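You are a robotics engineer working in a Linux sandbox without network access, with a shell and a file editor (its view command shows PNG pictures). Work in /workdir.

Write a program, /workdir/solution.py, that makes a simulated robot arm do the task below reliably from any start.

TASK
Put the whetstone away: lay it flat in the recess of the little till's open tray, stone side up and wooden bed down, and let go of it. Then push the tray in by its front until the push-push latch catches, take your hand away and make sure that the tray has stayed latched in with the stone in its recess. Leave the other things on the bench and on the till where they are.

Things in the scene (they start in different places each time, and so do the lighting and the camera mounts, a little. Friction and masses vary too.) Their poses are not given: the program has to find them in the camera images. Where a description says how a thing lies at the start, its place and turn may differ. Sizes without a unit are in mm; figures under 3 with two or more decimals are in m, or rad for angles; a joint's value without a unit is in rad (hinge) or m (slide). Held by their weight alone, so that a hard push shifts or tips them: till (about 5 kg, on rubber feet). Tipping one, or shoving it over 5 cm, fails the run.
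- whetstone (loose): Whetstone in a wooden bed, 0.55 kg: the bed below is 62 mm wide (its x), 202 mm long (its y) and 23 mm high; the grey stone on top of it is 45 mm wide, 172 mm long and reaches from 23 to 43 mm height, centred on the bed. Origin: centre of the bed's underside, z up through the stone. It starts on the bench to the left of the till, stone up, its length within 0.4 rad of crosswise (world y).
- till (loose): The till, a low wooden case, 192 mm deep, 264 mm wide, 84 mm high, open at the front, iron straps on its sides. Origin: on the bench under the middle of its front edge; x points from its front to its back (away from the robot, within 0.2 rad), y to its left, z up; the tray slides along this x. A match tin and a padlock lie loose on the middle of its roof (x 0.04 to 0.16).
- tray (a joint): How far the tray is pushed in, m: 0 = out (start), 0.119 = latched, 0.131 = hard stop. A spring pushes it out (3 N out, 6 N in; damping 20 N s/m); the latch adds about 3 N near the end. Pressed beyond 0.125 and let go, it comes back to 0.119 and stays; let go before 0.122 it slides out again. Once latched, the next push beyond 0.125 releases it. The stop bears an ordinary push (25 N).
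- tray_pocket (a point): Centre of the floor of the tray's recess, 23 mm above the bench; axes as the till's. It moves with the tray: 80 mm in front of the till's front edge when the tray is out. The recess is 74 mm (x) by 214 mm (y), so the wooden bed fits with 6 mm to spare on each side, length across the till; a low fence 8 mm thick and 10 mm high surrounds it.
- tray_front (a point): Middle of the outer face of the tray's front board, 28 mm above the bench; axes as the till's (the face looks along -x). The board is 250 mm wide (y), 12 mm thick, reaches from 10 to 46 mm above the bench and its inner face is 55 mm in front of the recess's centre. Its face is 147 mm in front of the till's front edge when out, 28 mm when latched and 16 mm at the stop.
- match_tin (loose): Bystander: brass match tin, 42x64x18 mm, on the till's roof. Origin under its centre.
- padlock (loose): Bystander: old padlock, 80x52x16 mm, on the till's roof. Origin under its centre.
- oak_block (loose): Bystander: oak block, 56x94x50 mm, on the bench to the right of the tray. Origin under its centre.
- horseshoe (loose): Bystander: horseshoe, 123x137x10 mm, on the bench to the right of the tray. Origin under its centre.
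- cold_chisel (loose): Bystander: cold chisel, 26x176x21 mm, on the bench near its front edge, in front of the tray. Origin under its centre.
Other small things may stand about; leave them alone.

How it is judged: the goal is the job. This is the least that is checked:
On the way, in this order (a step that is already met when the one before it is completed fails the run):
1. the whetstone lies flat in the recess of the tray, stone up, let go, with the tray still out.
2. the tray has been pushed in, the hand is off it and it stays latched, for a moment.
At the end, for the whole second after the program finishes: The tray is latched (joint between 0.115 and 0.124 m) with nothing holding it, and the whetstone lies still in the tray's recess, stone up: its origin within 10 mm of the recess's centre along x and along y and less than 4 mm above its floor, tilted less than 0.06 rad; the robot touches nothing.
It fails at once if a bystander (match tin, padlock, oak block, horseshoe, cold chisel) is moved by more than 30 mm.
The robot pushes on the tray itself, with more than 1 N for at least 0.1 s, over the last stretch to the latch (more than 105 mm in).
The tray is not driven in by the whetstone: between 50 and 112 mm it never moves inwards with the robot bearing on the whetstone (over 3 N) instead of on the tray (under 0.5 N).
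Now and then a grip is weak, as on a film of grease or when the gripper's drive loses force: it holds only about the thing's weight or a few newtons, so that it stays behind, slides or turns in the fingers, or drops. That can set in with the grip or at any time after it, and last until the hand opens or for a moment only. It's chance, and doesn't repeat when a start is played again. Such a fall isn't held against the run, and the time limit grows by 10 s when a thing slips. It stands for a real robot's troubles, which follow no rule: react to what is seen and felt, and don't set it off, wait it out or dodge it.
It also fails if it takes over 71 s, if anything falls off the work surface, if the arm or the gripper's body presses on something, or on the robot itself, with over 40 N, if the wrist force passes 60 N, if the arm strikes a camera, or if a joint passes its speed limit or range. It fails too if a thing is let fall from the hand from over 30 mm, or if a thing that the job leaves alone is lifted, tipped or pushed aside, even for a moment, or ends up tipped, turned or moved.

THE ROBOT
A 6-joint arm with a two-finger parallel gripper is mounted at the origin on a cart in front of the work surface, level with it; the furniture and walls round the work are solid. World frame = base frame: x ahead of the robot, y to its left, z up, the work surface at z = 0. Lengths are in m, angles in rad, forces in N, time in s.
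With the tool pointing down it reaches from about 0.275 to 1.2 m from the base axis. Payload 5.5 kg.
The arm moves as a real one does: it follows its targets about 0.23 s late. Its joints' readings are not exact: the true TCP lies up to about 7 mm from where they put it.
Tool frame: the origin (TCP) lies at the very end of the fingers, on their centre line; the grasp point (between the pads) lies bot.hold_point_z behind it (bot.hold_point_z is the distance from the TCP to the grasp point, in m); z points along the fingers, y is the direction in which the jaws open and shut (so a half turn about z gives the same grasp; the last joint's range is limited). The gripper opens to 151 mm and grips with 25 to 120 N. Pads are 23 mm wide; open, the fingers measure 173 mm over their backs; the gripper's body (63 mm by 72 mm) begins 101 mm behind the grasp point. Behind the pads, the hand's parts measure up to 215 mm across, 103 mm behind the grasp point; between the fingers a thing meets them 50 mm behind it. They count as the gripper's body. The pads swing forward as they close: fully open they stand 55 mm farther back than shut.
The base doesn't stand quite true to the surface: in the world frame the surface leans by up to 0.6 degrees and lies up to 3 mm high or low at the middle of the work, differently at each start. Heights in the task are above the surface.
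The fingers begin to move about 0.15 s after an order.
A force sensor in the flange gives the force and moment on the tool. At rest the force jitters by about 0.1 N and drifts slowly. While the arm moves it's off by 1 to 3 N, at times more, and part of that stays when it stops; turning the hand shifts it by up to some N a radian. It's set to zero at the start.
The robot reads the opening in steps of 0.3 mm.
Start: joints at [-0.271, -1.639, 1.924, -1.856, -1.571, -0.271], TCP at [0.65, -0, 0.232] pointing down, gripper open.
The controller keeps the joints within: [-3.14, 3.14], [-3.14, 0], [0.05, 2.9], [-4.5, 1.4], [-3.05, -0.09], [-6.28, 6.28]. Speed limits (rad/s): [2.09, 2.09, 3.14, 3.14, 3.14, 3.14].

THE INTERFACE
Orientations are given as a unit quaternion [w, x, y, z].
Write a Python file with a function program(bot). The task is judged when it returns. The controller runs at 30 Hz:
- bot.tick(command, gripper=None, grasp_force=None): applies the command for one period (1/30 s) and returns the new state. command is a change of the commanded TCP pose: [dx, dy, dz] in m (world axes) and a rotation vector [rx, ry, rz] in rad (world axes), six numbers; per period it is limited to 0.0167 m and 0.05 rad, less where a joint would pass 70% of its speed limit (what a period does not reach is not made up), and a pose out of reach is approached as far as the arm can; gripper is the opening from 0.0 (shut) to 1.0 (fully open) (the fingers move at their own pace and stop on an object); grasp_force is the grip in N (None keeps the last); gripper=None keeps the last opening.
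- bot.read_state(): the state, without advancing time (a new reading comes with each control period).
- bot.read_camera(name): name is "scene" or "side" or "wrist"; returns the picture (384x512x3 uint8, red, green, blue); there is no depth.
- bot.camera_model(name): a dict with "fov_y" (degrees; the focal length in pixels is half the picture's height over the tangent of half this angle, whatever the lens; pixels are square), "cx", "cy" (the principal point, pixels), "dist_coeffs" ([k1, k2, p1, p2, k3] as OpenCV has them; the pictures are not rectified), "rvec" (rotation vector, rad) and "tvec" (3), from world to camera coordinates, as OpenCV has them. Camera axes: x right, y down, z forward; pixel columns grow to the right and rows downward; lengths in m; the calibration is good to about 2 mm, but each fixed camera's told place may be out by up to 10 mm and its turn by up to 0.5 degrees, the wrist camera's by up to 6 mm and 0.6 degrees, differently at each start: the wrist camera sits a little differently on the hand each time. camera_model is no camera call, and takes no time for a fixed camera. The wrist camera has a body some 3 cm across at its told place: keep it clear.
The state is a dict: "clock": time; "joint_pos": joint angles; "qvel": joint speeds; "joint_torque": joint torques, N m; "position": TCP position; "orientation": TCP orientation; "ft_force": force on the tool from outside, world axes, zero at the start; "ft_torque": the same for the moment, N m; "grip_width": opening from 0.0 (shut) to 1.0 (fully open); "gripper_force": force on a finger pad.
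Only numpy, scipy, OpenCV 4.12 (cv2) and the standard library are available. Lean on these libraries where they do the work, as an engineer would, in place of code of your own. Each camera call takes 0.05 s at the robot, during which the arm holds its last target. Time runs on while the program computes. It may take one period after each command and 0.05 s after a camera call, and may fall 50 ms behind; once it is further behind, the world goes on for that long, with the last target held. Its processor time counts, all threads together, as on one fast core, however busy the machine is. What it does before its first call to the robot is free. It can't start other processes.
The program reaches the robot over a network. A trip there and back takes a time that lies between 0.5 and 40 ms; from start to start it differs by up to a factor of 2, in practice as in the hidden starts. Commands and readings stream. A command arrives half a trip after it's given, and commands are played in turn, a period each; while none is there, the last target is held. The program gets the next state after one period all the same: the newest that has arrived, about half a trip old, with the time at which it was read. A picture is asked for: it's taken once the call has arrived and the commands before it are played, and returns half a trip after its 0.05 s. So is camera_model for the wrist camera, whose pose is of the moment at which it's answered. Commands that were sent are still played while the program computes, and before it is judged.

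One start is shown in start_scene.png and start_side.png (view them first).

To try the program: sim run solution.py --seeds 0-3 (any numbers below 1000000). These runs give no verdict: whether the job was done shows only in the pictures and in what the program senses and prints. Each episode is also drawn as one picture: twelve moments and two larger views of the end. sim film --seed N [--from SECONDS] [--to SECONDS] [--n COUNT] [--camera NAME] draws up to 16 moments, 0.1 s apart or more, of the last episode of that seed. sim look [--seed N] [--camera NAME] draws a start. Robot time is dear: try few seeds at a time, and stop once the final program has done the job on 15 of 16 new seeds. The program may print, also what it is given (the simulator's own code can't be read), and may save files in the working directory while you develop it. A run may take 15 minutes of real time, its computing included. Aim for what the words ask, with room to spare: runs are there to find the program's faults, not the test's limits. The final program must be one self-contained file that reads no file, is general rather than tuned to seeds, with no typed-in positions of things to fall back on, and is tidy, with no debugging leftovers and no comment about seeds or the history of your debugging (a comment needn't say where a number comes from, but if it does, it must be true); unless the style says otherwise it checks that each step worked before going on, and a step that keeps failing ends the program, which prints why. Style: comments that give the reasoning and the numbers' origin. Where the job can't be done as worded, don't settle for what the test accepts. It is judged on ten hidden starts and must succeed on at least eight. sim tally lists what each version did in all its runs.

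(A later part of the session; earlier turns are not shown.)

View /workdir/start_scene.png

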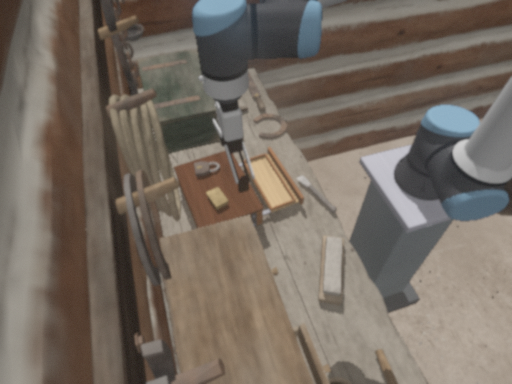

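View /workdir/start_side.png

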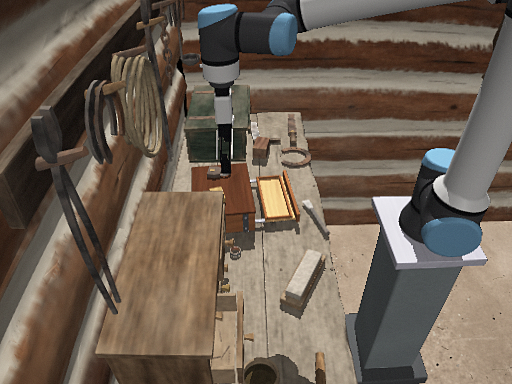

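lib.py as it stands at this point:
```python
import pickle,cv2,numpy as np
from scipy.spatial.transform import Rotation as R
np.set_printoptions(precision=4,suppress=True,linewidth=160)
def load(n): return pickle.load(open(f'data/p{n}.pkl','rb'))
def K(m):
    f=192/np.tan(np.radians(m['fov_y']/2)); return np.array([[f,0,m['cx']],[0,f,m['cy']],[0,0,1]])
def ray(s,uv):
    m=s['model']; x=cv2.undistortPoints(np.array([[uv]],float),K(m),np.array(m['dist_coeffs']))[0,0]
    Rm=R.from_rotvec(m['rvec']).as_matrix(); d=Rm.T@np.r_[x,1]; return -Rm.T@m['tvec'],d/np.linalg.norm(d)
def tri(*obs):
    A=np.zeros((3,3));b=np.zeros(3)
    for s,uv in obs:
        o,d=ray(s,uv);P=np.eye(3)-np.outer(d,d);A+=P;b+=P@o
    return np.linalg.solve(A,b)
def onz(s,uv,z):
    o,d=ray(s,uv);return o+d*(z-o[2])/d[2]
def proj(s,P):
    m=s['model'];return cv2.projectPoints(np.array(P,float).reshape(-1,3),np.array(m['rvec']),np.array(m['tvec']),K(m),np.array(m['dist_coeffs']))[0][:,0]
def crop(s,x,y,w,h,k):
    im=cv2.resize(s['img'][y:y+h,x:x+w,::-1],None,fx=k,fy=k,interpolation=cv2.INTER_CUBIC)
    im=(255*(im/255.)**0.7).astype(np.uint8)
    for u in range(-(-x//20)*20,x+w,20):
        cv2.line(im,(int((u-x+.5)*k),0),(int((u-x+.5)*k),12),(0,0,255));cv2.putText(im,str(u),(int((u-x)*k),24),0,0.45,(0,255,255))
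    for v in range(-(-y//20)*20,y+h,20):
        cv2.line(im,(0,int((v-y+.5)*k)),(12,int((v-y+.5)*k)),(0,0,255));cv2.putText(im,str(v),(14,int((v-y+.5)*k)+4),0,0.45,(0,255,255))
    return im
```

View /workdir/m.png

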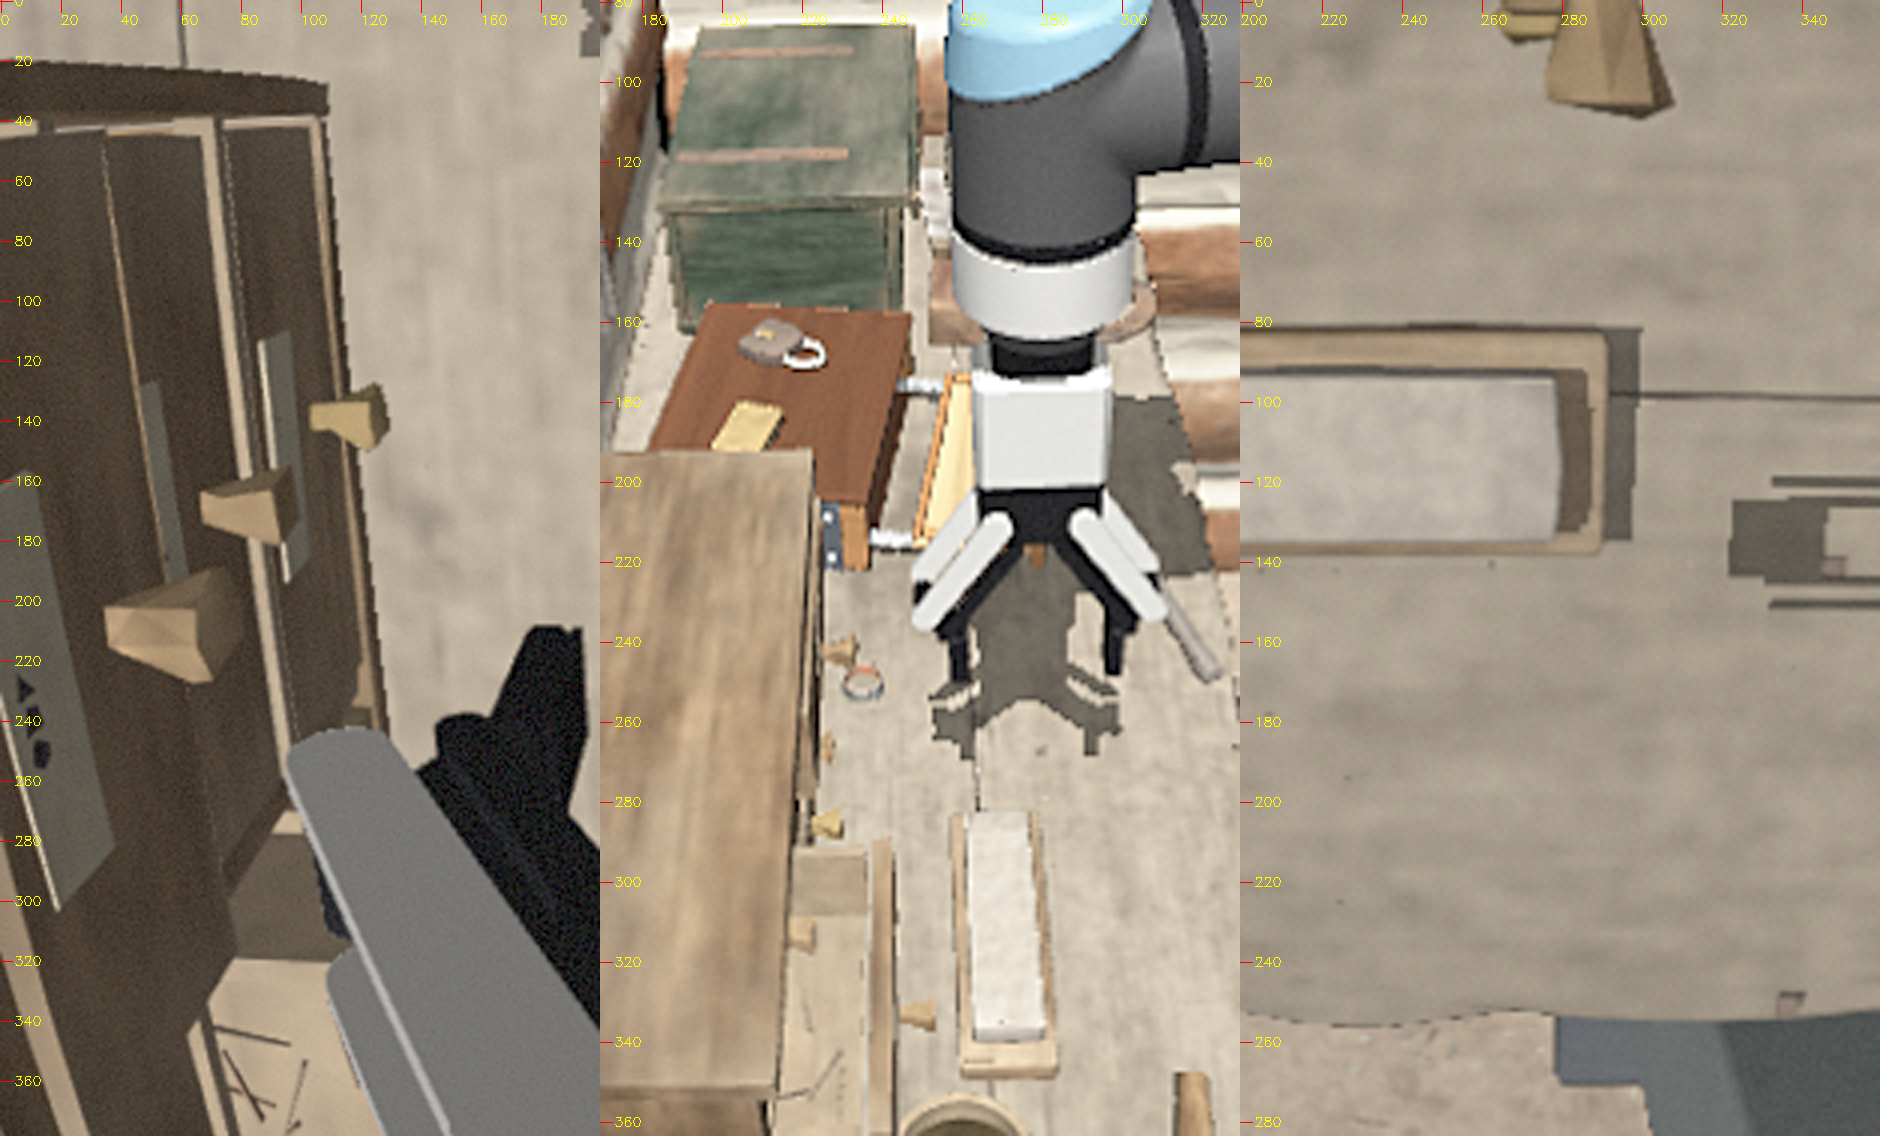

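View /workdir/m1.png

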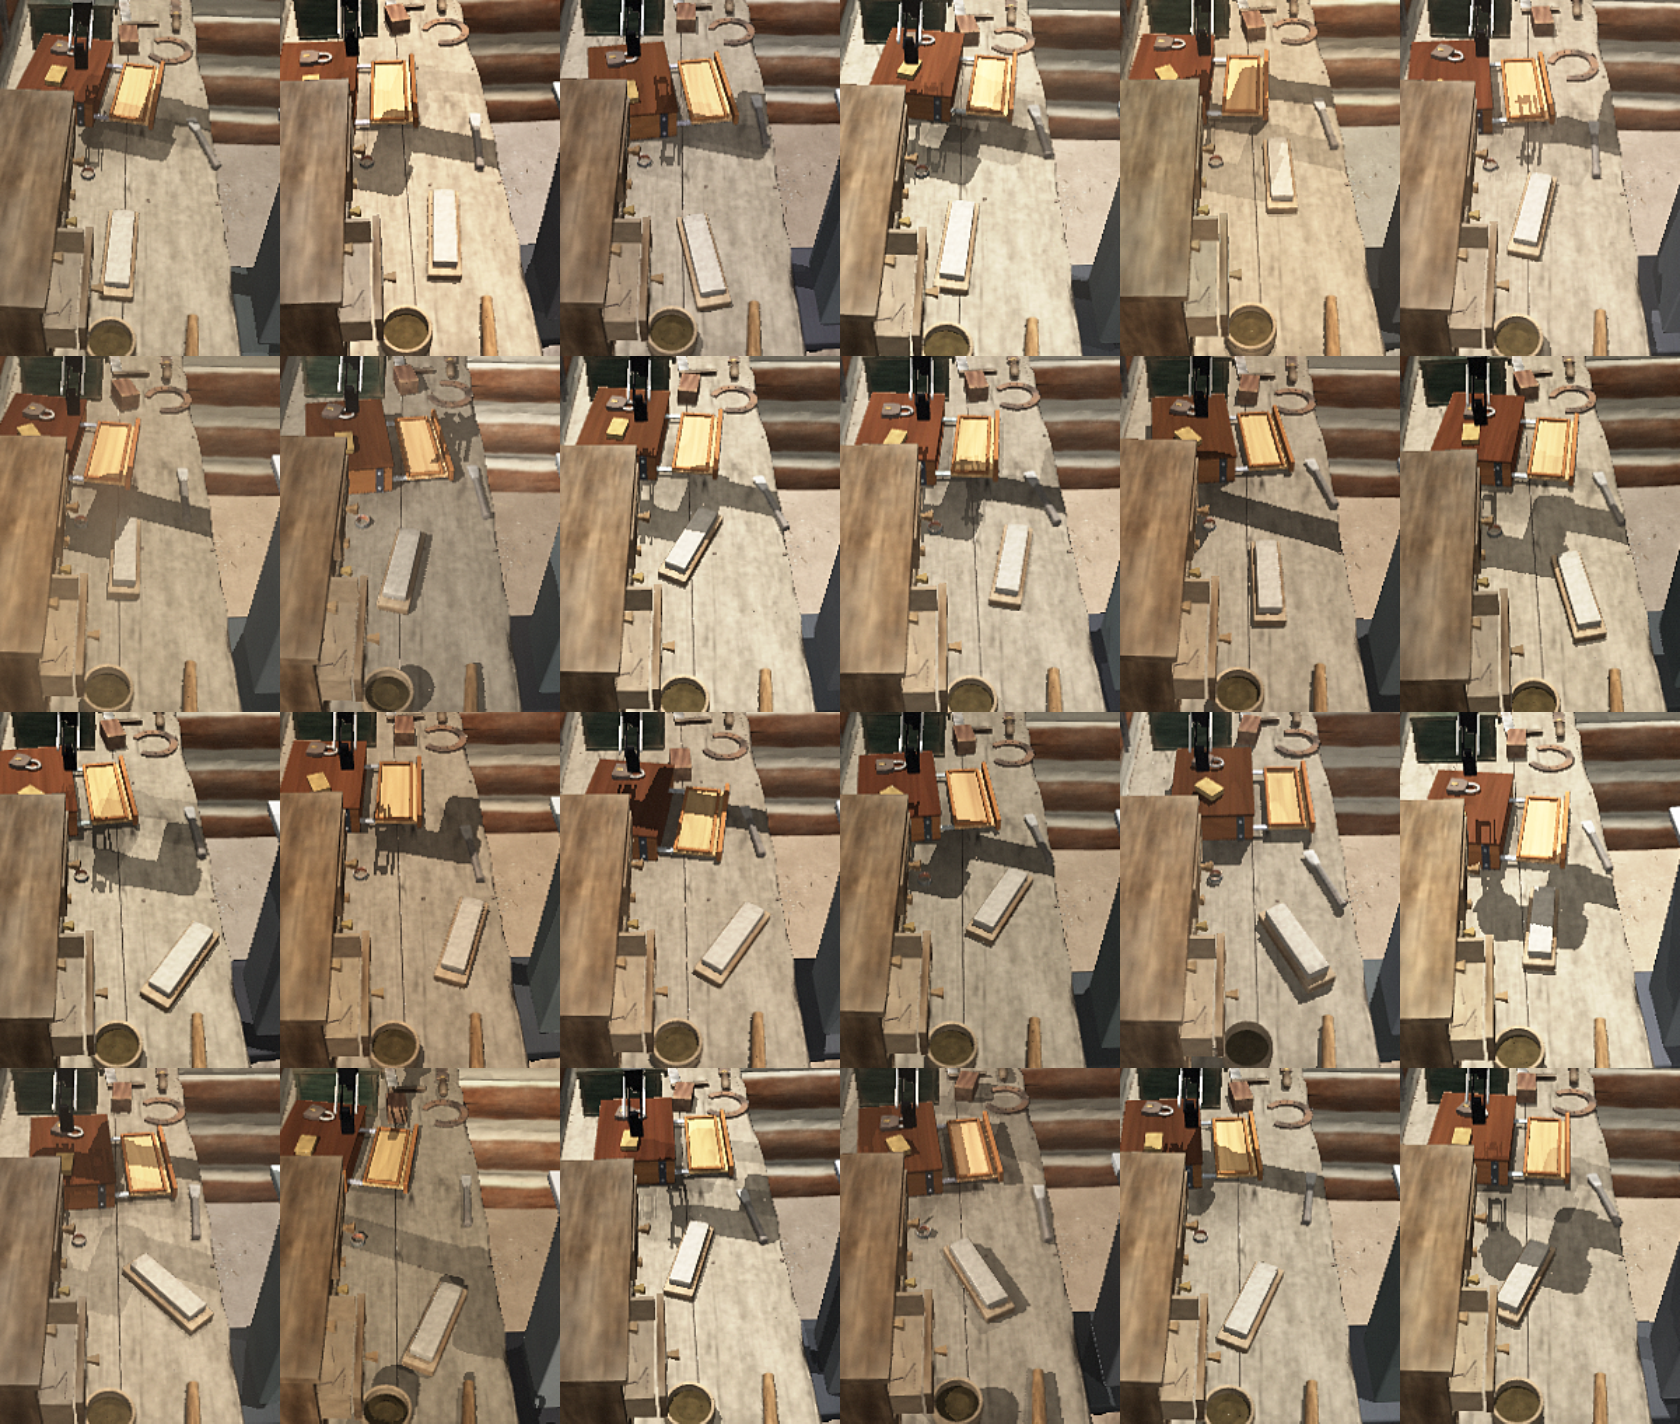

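```bash
cd /workdir; python3 -c "
from lib import *
S=load(1)
print('knob low',tri((S[4],(272,8)),(S[5],(125,139)),(S[6],(229,286))))
print('knob top',tri((S[4],(293,26)),(S[5],(74,207)),(S[6],(233,242))))
print('knob mid',tri((S[5],(94,167)),(S[6],(227,266))))
for z in (0.2,0.25,0.28,0.3):print('top',z,onz(S[6],(222,192),z),onz(S[6],(213,352),z))
print('foot',onz(S[5],(108,28),0),onz(S[5],(128,240),0))
print('drawer',tri((S[4],(143,48)),(S[6],(241,290))),tri((S[4],(163,38)),(S[6],(241,290))))
print('hand',S[6]['state']['position'],[onz(S[6],u,0.28) for u in ((248,234),(311,232))])
for n in range(4):
    S=load(n);print([onz(S[4],(256,v),0) for v in (100,)])
S=load(1)
print(onz(S[4],(200,104),.043)); print(onz(load(3)[4],(282,88),.043),onz(load(0)[4],(300,86),.043))
print(proj(S[6],[[.52,.28+.0,z] for z in (.2,.25,.3,.35)]))
"

```

```text
knob low [0.6526 0.2723 0.0349]
knob top [0.6314 0.269  0.2092]
knob mid [0.6555 0.2773 0.1212]
top 0.2 [0.6742 0.0685 0.2   ] [0.6719 0.5619 0.2   ]
top 0.25 [0.6679 0.1294 0.25  ] [0.6657 0.589  0.25  ]
top 0.28 [0.6641 0.166  0.28  ] [0.662  0.6053 0.28  ]
top 0.3 [0.6616 0.1904 0.3   ] [0.6596 0.6161 0.3   ]
foot [0.6708 0.1704 0.    ] [0.6739 0.4079 0.    ]
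drawer [0.6158 0.3718 0.1459] [0.6198 0.359  0.1284]
hand [0.52 0.28 0.2 ] [array([0.5989, 0.3178, 0.28  ]), array([0.4565, 0.3174, 0.28  ])]
[array([0.5478, 0.2818, 0.    ])]
[array([0.5479, 0.2818, 0.    ])]
[array([0.5478, 0.2819, 0.    ])]
[array([0.5479, 0.2819, 0.    ])]
[0.5504 0.3414 0.043 ]
[0.567  0.2553 0.043 ] [0.5691 0.2366 0.043 ]
[[281.0612 244.9568]
 [281.5324 230.5467]
 [282.026  215.0908]
 [282.5427 198.4925]]
```

```bash
cd /workdir; rm pics/*; for s in $(seq 4 39); do f=$(sim look --seed $s --camera wrist | awk '{print $2}'); mv $f data/w$s.png; done; python3 -c "
import cv2,numpy as np
T=[]
for s in range(4,40):
    im=cv2.imread(f'data/w{s}.png')[120:340]
    L=np.log(cv2.GaussianBlur(im.astype(np.float32),(0,0),0.7)+4);c=L[...,2]-L[...,0]
    g=cv2.cvtColor(np.clip((c+.1)/1.1*255,0,255).astype(np.uint8),8)
    t=cv2.resize(np.vstack([im,g]),None,fx=.6,fy=.6,interpolation=cv2.INTER_AREA);cv2.putText(t,str(s),(3,15),0,.6,(0,0,255),2);T.append(t)
cv2.imwrite('m.png',np.vstack([np.hstack(T[6*i:6*i+6]) for i in range(6)]))"
```

View /workdir/m.png

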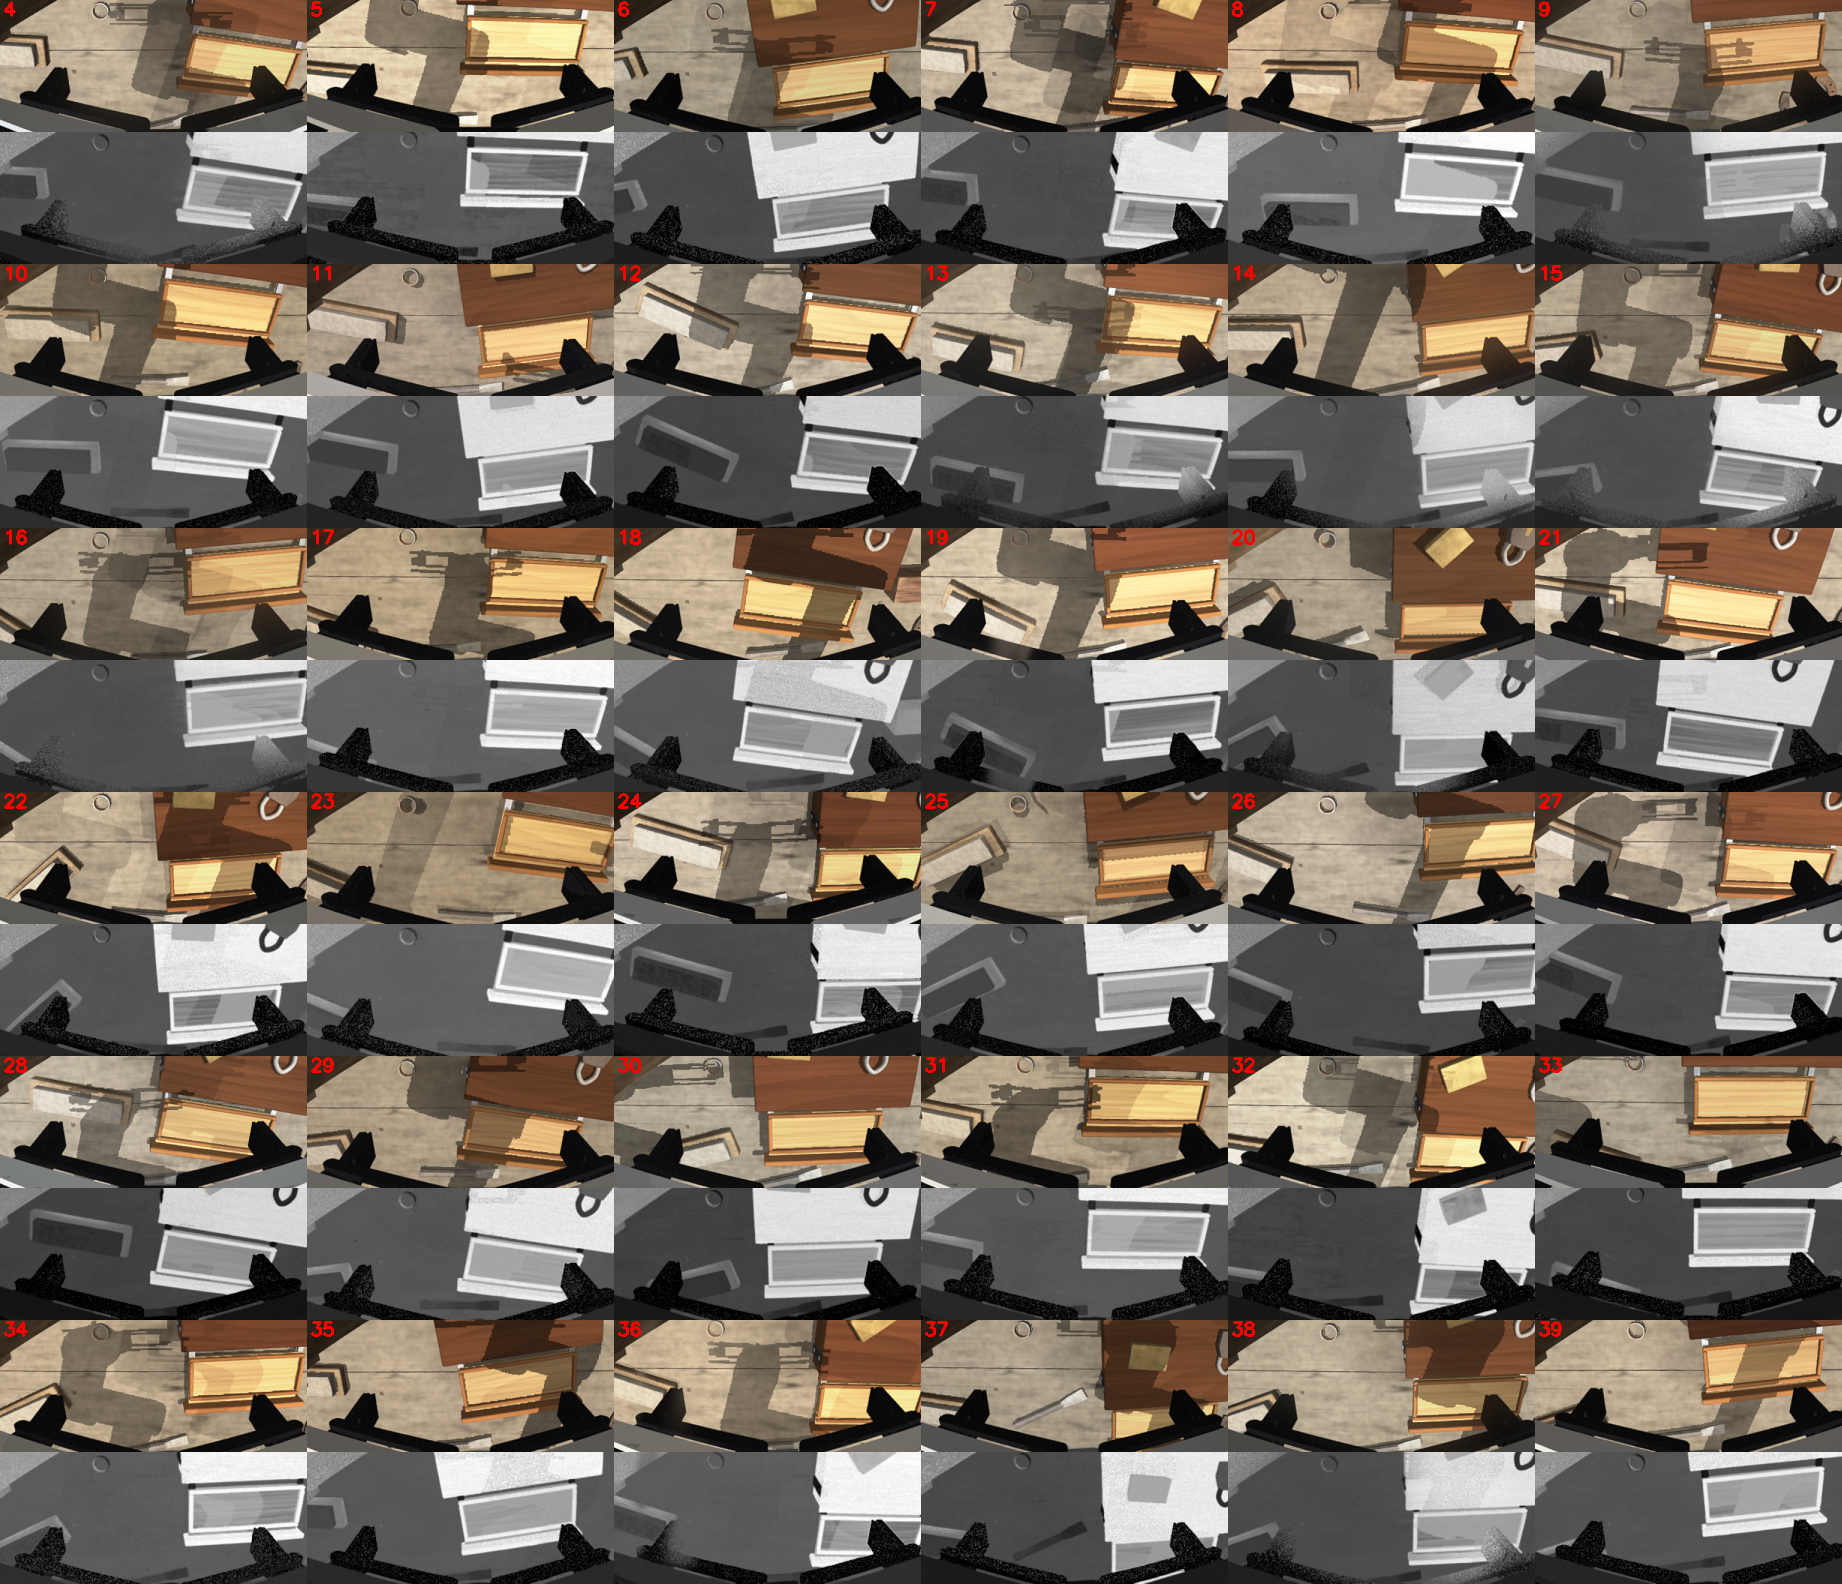

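```bash
cd /workdir; cat > part_vision.py <<'E'
"""Lay the whetstone in the till's tray and latch the tray.

Everything is found with the wrist camera, by fitting box models to the edges
in a "warmth" picture, log(red / blue).  Shadows scale red and blue alike and so
vanish from it, while stone, bench, bed and tray each have their own level.

The recess leaves 6 mm a side, which is no more than the errors of the camera's
mount and of the arm.  So the stone in the hand and the recess under it are
measured in one and the same picture, where those errors cancel, and every
contact (stone top, recess floor, the tray's stop) is found by force.

Poses are 4x4 matrices in the world frame; units are m, rad, N and s.
"""
import itertools
from collections import namedtuple

import cv2
import numpy as np
from scipy.optimize import least_squares
from scipy.spatial.transform import Rotation

# ---------------------------------------------------------------- geometry


def pose(xyz=(0, 0, 0), yaw=0.0, pitch=0.0, roll=0.0):
    T = np.eye(4)
    T[:3, :3] = Rotation.from_euler("ZYX", [yaw, pitch, roll]).as_matrix()
    T[:3, 3] = xyz
    return T


def shifted(T, offset):
    """T moved by an offset given in world axes."""
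    return pose(offset) @ T


def transform(T, points):
    return np.asarray(points) @ T[:3, :3].T + T[:3, 3]


def relative(frame, T):
    return np.linalg.inv(frame) @ T


def yaw_of(T):
    return np.arctan2(T[1, 0], T[0, 0])


def tilt_of(T):
    return np.arccos(np.clip(T[2, 2], -1, 1))


def levelled(T):
    return pose(T[:3, 3], yaw_of(T))


def corners(lo, hi):
    return np.array(list(itertools.product(*zip(lo, hi))))


# ------------------------------------------------------------------ models

# Warmth of each material as seen in wrist pictures.  Only their order and
# rough spacing matter: they tell which side of an edge is the warmer one.
W_STONE, W_BENCH, W_BED, W_FLOOR, W_FENCE, W_TILL = 0.1, 0.25, 0.47, 0.62, 0.97, 1.05


class Model:
    """Boxes (x, y and z ranges in mm, warmth), with points strung along their edges."""

    def __init__(self, *boxes):
        ranges = np.array([box[:3] for box in boxes]) / 1000
        self.lo, self.hi = ranges[..., 0], ranges[..., 1]
        self.warmth = np.array([box[3] for box in boxes])
        points, directions = [], []
        for lo, hi in zip(self.lo, self.hi):
            for axis in (0, 1):  # the upright edges are too short to help
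                for corner in corners(lo, hi):
                    if corner[axis] == lo[axis]:
                        # Stay 4 mm off the corners, which are rounded.
                        for along in np.arange(0.004, hi[axis] - lo[axis] - 0.004, 0.004):
                            points.append(corner + along * np.eye(3)[axis])
                            directions.append(np.eye(3)[axis])
        self.points, self.directions = np.array(points), np.array(directions)


# Sizes from the task.  The stone's origin is under its bed; the tray's and the
# till's is the centre of the recess's floor, with the tray out.
STONE = Model(((-31, 31), (-101, 101), (0, 23), W_BED),
              ((-22.5, 22.5), (-86, 86), (23, 43), W_STONE))
TRAY = Model(((-55, 45), (-115, 115), (-1, 0), W_FLOOR),
             ((-45, -37), (-115, 115), (0, 10), W_FENCE),
             ((37, 45), (-115, 115), (0, 10), W_FENCE),
             ((-45, 45), (-115, -107), (0, 10), W_FENCE),
             ((-45, 45), (107, 115), (0, 10), W_FENCE),
             ((-67, -55), (-125, 125), (-13, 23), W_FENCE))
TILL = Model(((80, 272), (-132, 132), (53, 61), W_TILL),
             ((80, 272), (-132, -124), (-23, 53), W_TILL),
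             ((80, 272), (124, 132), (-23, 53), W_TILL))
STONE_WIDTH, STONE_TOP, BED_TOP = 0.045, 0.043, 0.023
FLOOR_HEIGHT = 0.023  # recess floor above the bench
FULL_OPENING = 0.151

MAP_CELL = 0.002  # cell size of the top-down map that is searched


def sketch(background, *rectangles):
    """Top-down template, rows along x: rectangles (x range, half length in y, warmth) in mm."""
    half_x = max(abs(x) for r in rectangles for x in r[0]) + 8
    half_y = max(r[1] for r in rectangles) + 8
    nx, ny = (round(h / 1000 / MAP_CELL) for h in (half_x, half_y))
    x, y = np.mgrid[-nx:nx + 1, -ny:ny + 1] * MAP_CELL * 1000
    picture = np.full(x.shape, background, np.float32)
    for (x0, x1), half, warmth in rectangles:
        picture[(x > x0) & (x < x1) & (abs(y) < half)] = warmth
    return cv2.GaussianBlur(picture, (0, 0), 1.0)


STONE_SKETCH = sketch(W_BENCH, ((-31, 31), 101, W_BED), ((-22.5, 22.5), 86, W_STONE))
TRAY_SKETCH = sketch(W_BENCH, ((-55, 45), 115, W_FLOOR), ((-45, 45), 115, W_FENCE),
                     ((-37, 37), 107, W_FLOOR), ((-69, -55), 125, W_FENCE))


def pad_retreat(opening):
    """How far the finger ends stand behind the TCP at this opening.

    They ride on 100 mm links; a swing from 8.2 to 63.9 degrees gives the
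    task's 151 mm of opening and 55 mm of retreat.
    """
    shut = np.radians(8.2)
    return 0.1 * (np.cos(shut) - np.cos(np.arcsin(np.sin(shut) + opening / 0.2)))


# ------------------------------------------------------------------ vision

# support: share of the model's visible edge points that lie on a picture edge.
Fit = namedtuple("Fit", "pose support")

# How far a fit may stray from its guess: (x, y, z, roll, pitch, yaw) sigmas.
FLAT = (0.03, 0.03, 0.01, 0.001, 0.001, 0.2)
FREE = (0.03, 0.03, 0.02, 0.1, 0.1, 0.2)
GOOD_SUPPORT = 0.6


class View:
    """One undistorted wrist picture, as warmth, with the hand masked out."""

    def __init__(self, image, camera, hand, opening):
        rows, columns = image.shape[:2]
        focal = rows / 2 / np.tan(np.radians(camera["fov_y"]) / 2)
        self.K = np.array([[focal, 0, camera["cx"]], [0, focal, camera["cy"]], [0, 0, 1]])
        self.to_camera = np.eye(4)
        self.to_camera[:3, :3] = Rotation.from_rotvec(camera["rvec"]).as_matrix()
        self.to_camera[:3, 3] = camera["tvec"]
        self.to_world = np.linalg.inv(self.to_camera)

        image = cv2.undistort(image, self.K, np.asarray(camera["dist_coeffs"]))
        logs = np.log(cv2.GaussianBlur(image.astype(np.float32), (0, 0), 0.8) + 4)
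        self.warmth = logs[..., 0] - logs[..., 2]

        hidden = np.zeros((rows, columns), np.uint8)
        for part in self.hand_parts(opening):
            outline = np.round(self.project(transform(hand, part))).astype(np.int32)
            cv2.fillConvexPoly(hidden, cv2.convexHull(outline), 1)
        # 10 pixels cover the error of the camera's mount at the fingers' distance.
        self.clear = cv2.dilate(hidden, np.ones((21, 21), np.uint8)) == 0
        self.clear[:4] = self.clear[-4:] = self.clear[:, :4] = self.clear[:, -4:] = False

    @staticmethod
    def hand_parts(opening):
        """Convex parts of the gripper in the tool frame, sized to cover it in pictures."""
        y, z = opening / 2, -pad_retreat(opening)
        pad = corners((-0.012, y, z - 0.06), (0.012, y + 0.013, z))
        links = np.vstack([corners((-0.02, y + 0.005, z - 0.09), (0.02, y + 0.033, z - 0.055)),
                           corners((-0.02, 0.005, -0.15), (0.02, 0.05, -0.14))])
        body = corners((-0.03, -0.04, -0.15), (0.03, 0.04, -0.125))
        return [body] + [part * (1, side, 1) for part in (pad, links) for side in (1, -1)]

    def project(self, points):
        p = transform(self.to_camera, points) @ self.K.T
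        return p[:, :2] / p[:, 2:]

    def is_clear(self, pixels):
        u, v = np.round(pixels).astype(int).T
        rows, columns = self.clear.shape
        return self.clear[np.clip(v, 0, rows - 1), np.clip(u, 0, columns - 1)]

    def cast(self, pixels, scene):
        """Depth and warmth of what these pixels would show of [(model, pose), ...]."""
        rays = np.c_[pixels, np.ones(len(pixels))] @ np.linalg.inv(self.K).T
        depth, warmth = np.full(len(pixels), np.inf), np.full(len(pixels), W_BENCH)
        for model, T in scene:
            eye = relative(T, self.to_world)
            slowness = 1 / (eye[:3, :3] @ rays.T + 1e-12)
            for lo, hi, level in zip(model.lo, model.hi, model.warmth):
                a, b = ((face - eye[:3, 3])[:, None] * slowness for face in (lo, hi))
                enter, leave = np.minimum(a, b).max(0), np.maximum(a, b).min(0)
                hit = (enter < leave) & (enter < depth)
                depth[hit], warmth[hit] = enter[hit], level
        return depth, warmth

    def outline(self, model, T, others):
        """The model's edge points that show against another material.

        Returns them with their pixels and with normals that point to the warmer side.
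        """
        world = transform(T, model.points)
        pixels = self.project(world)
        along = self.project(world + 0.001 * model.directions @ T[:3, :3].T) - pixels
        normals = along[:, ::-1] * (1, -1) / np.linalg.norm(along, axis=1, keepdims=True)
        scene = [(model, T), *others]
        depth_a, warmth_a = self.cast(pixels + 0.3 * normals, scene)
        depth_b, warmth_b = self.cast(pixels - 0.3 * normals, scene)
        in_front = np.minimum(depth_a, depth_b) > transform(self.to_camera, world)[:, 2] - 0.003
        keep = in_front & (abs(warmth_a - warmth_b) > 0.2) & self.is_clear(pixels)
        normals *= np.sign(warmth_a - warmth_b)[:, None]
        return model.points[keep], pixels[keep], normals[keep]

    def edge_offsets(self, pixels, normals, reach):
        """Distance along each normal to the best rise in warmth within reach; NaN if none."""
        steps = np.arange(-reach - 1, reach + 1.01, 0.25)
        where = (pixels[:, None] + steps[:, None] * normals[:, None]).astype(np.float32)
        profile = cv2.remap(self.warmth, where, None, cv2.INTER_LINEAR,
                            borderMode=cv2.BORDER_REPLICATE)
        rise, steps = profile[:, 8:] - profile[:, :-8], steps[4:-4]  # over 2 pixels
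        best = np.argmax(rise * np.exp(-0.5 * (steps / reach) ** 2), axis=1)
        # Climb to the top of that rise, which the preference for near edges has shifted.
        best = np.argmax(np.where(abs(steps - steps[best, None]) <= 1, rise, -1), axis=1)
        # The faintest real edge, bed against bench, rises by about 0.1 over 2 pixels.
        found = (rise[np.arange(len(best)), best] > 0.04) & (abs(steps[best]) < reach)
        return np.where(found, steps[best], np.nan)

    def fit(self, model, guess, sigmas, others=(), reaches=(14, 8, 4, 3)):
        """Pull the model from the guess onto the picture's edges, looking ever nearer."""
        def moved(x):
            x = x * sigmas
            step = np.eye(4)
            step[:3, :3], step[:3, 3] = Rotation.from_rotvec(x[3:]).as_matrix(), x[:3]
            return guess @ step

        x = np.zeros(6)
        for reach in reaches:
            points, pixels, normals = self.outline(model, moved(x), others)
            if len(points) < 20:
                return Fit(guess, 0.0)
            offsets = self.edge_offsets(pixels, normals, reach)
            found = ~np.isnan(offsets)
            targets = pixels[found] + offsets[found, None] * normals[found]

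            def misses(x):
                error = self.project(transform(moved(x), points[found])) - targets
                return np.r_[(error * normals[found]).sum(1), x]

            x = least_squares(misses, x, loss="cauchy", f_scale=reach / 4, max_nfev=8).x
        return Fit(moved(x), self.support(model, moved(x), others))

    def support(self, model, T, others=()):
        _, pixels, normals = self.outline(model, T, others)
        if len(pixels) < 20:
            return 0.0
        return float(np.mean(abs(self.edge_offsets(pixels, normals, 3)) < 1.5))

    def candidates(self, template, height, yaws, count):
        """The best matches (x, y, yaw) of a template in a top-down map at this height."""
        eye, axis = self.to_world[:3, 3], self.to_world[:3, 2]
        centre = eye + axis * (height - eye[2]) / axis[2]
        half = 150  # cells: 0.3 m, about what the camera takes in from the survey height
        warmth = np.where(self.clear, self.warmth, np.median(self.warmth)).astype(np.float32)
        matches = []
        for yaw in yaws:
            plane = pose(centre, yaw) @ pose((-half * MAP_CELL, -half * MAP_CELL, 0))
            to_pixel = self.K @ (self.to_camera @ plane)[:3, [1, 0, 3]] * (MAP_CELL, MAP_CELL, 1)
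            top_down = cv2.warpPerspective(warmth, to_pixel, (2 * half, 2 * half),
                                           flags=cv2.INTER_LINEAR | cv2.WARP_INVERSE_MAP,
                                           borderMode=cv2.BORDER_REPLICATE)
            scores = cv2.matchTemplate(top_down, template, cv2.TM_CCOEFF_NORMED)
            for _ in range(count):
                _, score, _, (column, row) = cv2.minMaxLoc(scores)
                cell = np.array([row, column]) + (np.array(template.shape) - 1) / 2
                matches.append((score, transform(plane, [*cell * MAP_CELL, 0])[:2], yaw))
                cv2.circle(scores, (column, row), 15, -1, cv2.FILLED)
        best = []
        for _, xy, yaw in sorted(matches, key=lambda match: -match[0]):
            if all(np.linalg.norm(xy - other[:2]) > 0.03 for other in best):
                best.append(np.r_[xy, yaw])
        return best[:count]
E
cat >> lib.py <<'E'
def mkview(V,s):
    st=s['state'];H=np.eye(4);H[:3,:3]=R.from_quat(st['orientation'],scalar_first=True).as_matrix();H[:3,3]=st['position']
    v=V.View(s['img'],s['model'],H,st['grip_width']*0.151);v.img=cv2.undistort(s['img'],v.K,np.array(s['model']['dist_coeffs']));return v
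def draw(v,items,k=2,warm=False):
    im=v.img[...,::-1].copy()
    if warm: im=cv2.cvtColor(np.clip((v.warmth+.1)/1.2*255,0,255).astype(np.uint8),8)
    im[~v.clear]=im[~v.clear]//2+np.array([70,0,0],np.uint8)
    im=cv2.resize(im,None,fx=k,fy=k,interpolation=cv2.INTER_CUBIC)
    for m,T,o in items:
        _,px,n=v.outline(m,T,o)
        if len(px)==0: continue
        off=v.edge_offsets(px,n,3)
        for p,f in zip(px,off):
            cv2.circle(im,tuple(np.round(((p+.5)*k-.5)*8).astype(int)),10,(0,255,0) if abs(f)<1.5 else (0,0,255),-1,cv2.LINE_AA,3)
    return im
def fmt(T): return ' '.join('%7.1f'%x for x in np.r_[T[:3,3]*1000,R.from_matrix(T[:3,:3]).as_euler('ZYX',degrees=True)])
E
cat > t1.py <<'E'
from lib import *
import part_vision as V,time
out=[]
for n in range(4):
    S=load(n)
    for k in (3,8,9):
        v=mkview(V,S[k]);t=time.process_time()
        c=v.candidates(V.TRAY_SKETCH,0.03,np.arange(-.25,.26,.05),2);t1=time.process_time()
        F=[v.fit(V.TRAY,V.pose((x,y,.023),a),V.FLAT,[(V.TILL,V.pose((x,y,.023),a))]) for x,y,a in c];f=max(F,key=lambda f:f.support)
        print(n,k,'tray',fmt(f.pose),np.array([f.support for f in F]),'%.2f %.2f'%(t1-t,time.process_time()-t1))
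        if n==0: out.append(draw(v,[(V.TRAY,f.pose,[(V.TILL,f.pose)]),(V.TILL,f.pose,[(V.TRAY,f.pose)])]))
    for k in (4,5):
        v=mkview(V,S[k]);t=time.process_time()
        c=v.candidates(V.STONE_SKETCH,0.035,np.arange(-.5,.51,.07),3);t1=time.process_time()
        F=[v.fit(V.STONE,V.pose((x,y,0),a),V.FLAT) for x,y,a in c];f=max(F,key=lambda f:f.support)
        print(n,k,'stone',fmt(f.pose),np.array([f.support for f in F]),'%.2f %.2f'%(t1-t,time.process_time()-t1))
        f2=v.fit(V.STONE,f.pose,V.FREE);print('     free',fmt(f2.pose),f2.support)
        if n==0 or (n,k)==(1,5): out.append(draw(v,[(V.STONE,f.pose,[])]))
cv2.imwrite('m.png',np.vstack([np.hstack(out[2*i:2*i+2]) for i in range(3)]))
E
python3 t1.py
```

View /workdir/m.png

```text
0 3 tray   616.5  -242.5   -73.0    -2.4     0.0    -0.0 [0.2139 0.2585] 0.03 0.04
0 8 tray   477.2  -137.5    20.1     1.4     0.0    -0.0 [0.0919 0.6726] 0.03 0.03
0 9 tray   477.7  -139.3    22.2     1.5    -0.0    -0.0 [0.7569 0.4886] 0.03 0.04
0 4 stone   561.5   232.9    -3.7    15.7    -0.0     0.0 [0.9944 0.3333 0.3158] 0.03 0.04
     free   562.0   233.3    -3.3    15.6    -1.1     1.0 1.0
0 5 stone   560.5   218.6    37.4    15.5    -0.0     0.0 [0.9903 0.7447 0.5145] 0.03 0.04
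     free   560.7   219.4    35.4    15.6    -0.1     0.4 0.9902912621359223
1 3 tray   533.4  -153.9    19.4    -8.8     7.1    -0.0 [0.901 0.732] 0.03 0.06
1 8 tray   536.4  -146.0    24.0    -8.7     3.8    -0.0 [0.83   0.6587] 0.03 0.05
1 9 tray   546.1  -148.8    21.4    -9.0    -5.7     0.0 [0.7611 0.5423] 0.03 0.05
1 4 stone   538.2   343.6    -2.5     0.0     0.0     0.0 [0.9912 0.3444 0.2895] 0.03 0.05
     free   538.1   344.1    -3.3    -0.4    -0.0     2.0 1.0
1 5 stone   541.8   353.4     1.2    -0.3    -0.0     0.0 [1.     0.8621 0.831 ] 0.04 0.04
     free   542.2   354.0     1.4    -0.2    -0.7     1.0 1.0
2 3 tray   618.5   -85.4    48.6     6.8     0.0     0.0 [0.1888 0.1884] 0.03 0.04
2 8 tray   480.6   -59.6    25.1     6.8     0.0     0.0 [0.0393 0.6738] 0.03 0.04
2 9 tray   488.2  -136.4    25.5     6.9    -0.0     0.0 [0.8449 0.631 ] 0.03 0.04
2 4 stone   507.9   345.7    -3.2     5.1     0.0     0.0 [0.3444 0.9868 0.2895] 0.03 0.05
     free   507.3   346.0    -3.7     4.7     1.2     1.7 1.0
2 5 stone   517.7   346.9    -0.1     4.9    -0.0    -0.0 [0.9689 0.8556 0.8243] 0.04 0.04
     free   518.0   346.4     0.5     4.9    -0.6    -0.8 0.9734513274336283
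3 3 tray   550.2  -128.5    24.4     1.8     6.2    -0.1 [0.8839 0.6845] 0.03 0.06
3 8 tray   554.2  -124.8    29.8     1.5     0.0     0.0 [0.0853 0.8681] 0.03 0.04
3 9 tray   560.8  -127.9    28.8     1.6    -5.3     0.1 [0.7726 0.5181] 0.03 0.05
3 4 stone   565.6   255.8     1.9     5.9    -0.0     0.0 [0.9855 0.33   0.3896] 0.03 0.04
     free   566.4   256.3     3.8     5.4    -1.1     2.4 1.0
3 5 stone   570.6   260.1     5.6     5.6    -0.0     0.0 [0.984  0.7326 0.73  ] 0.03 0.04
     free   571.4   260.6     4.4     5.8    -1.2     1.4 1.0
```

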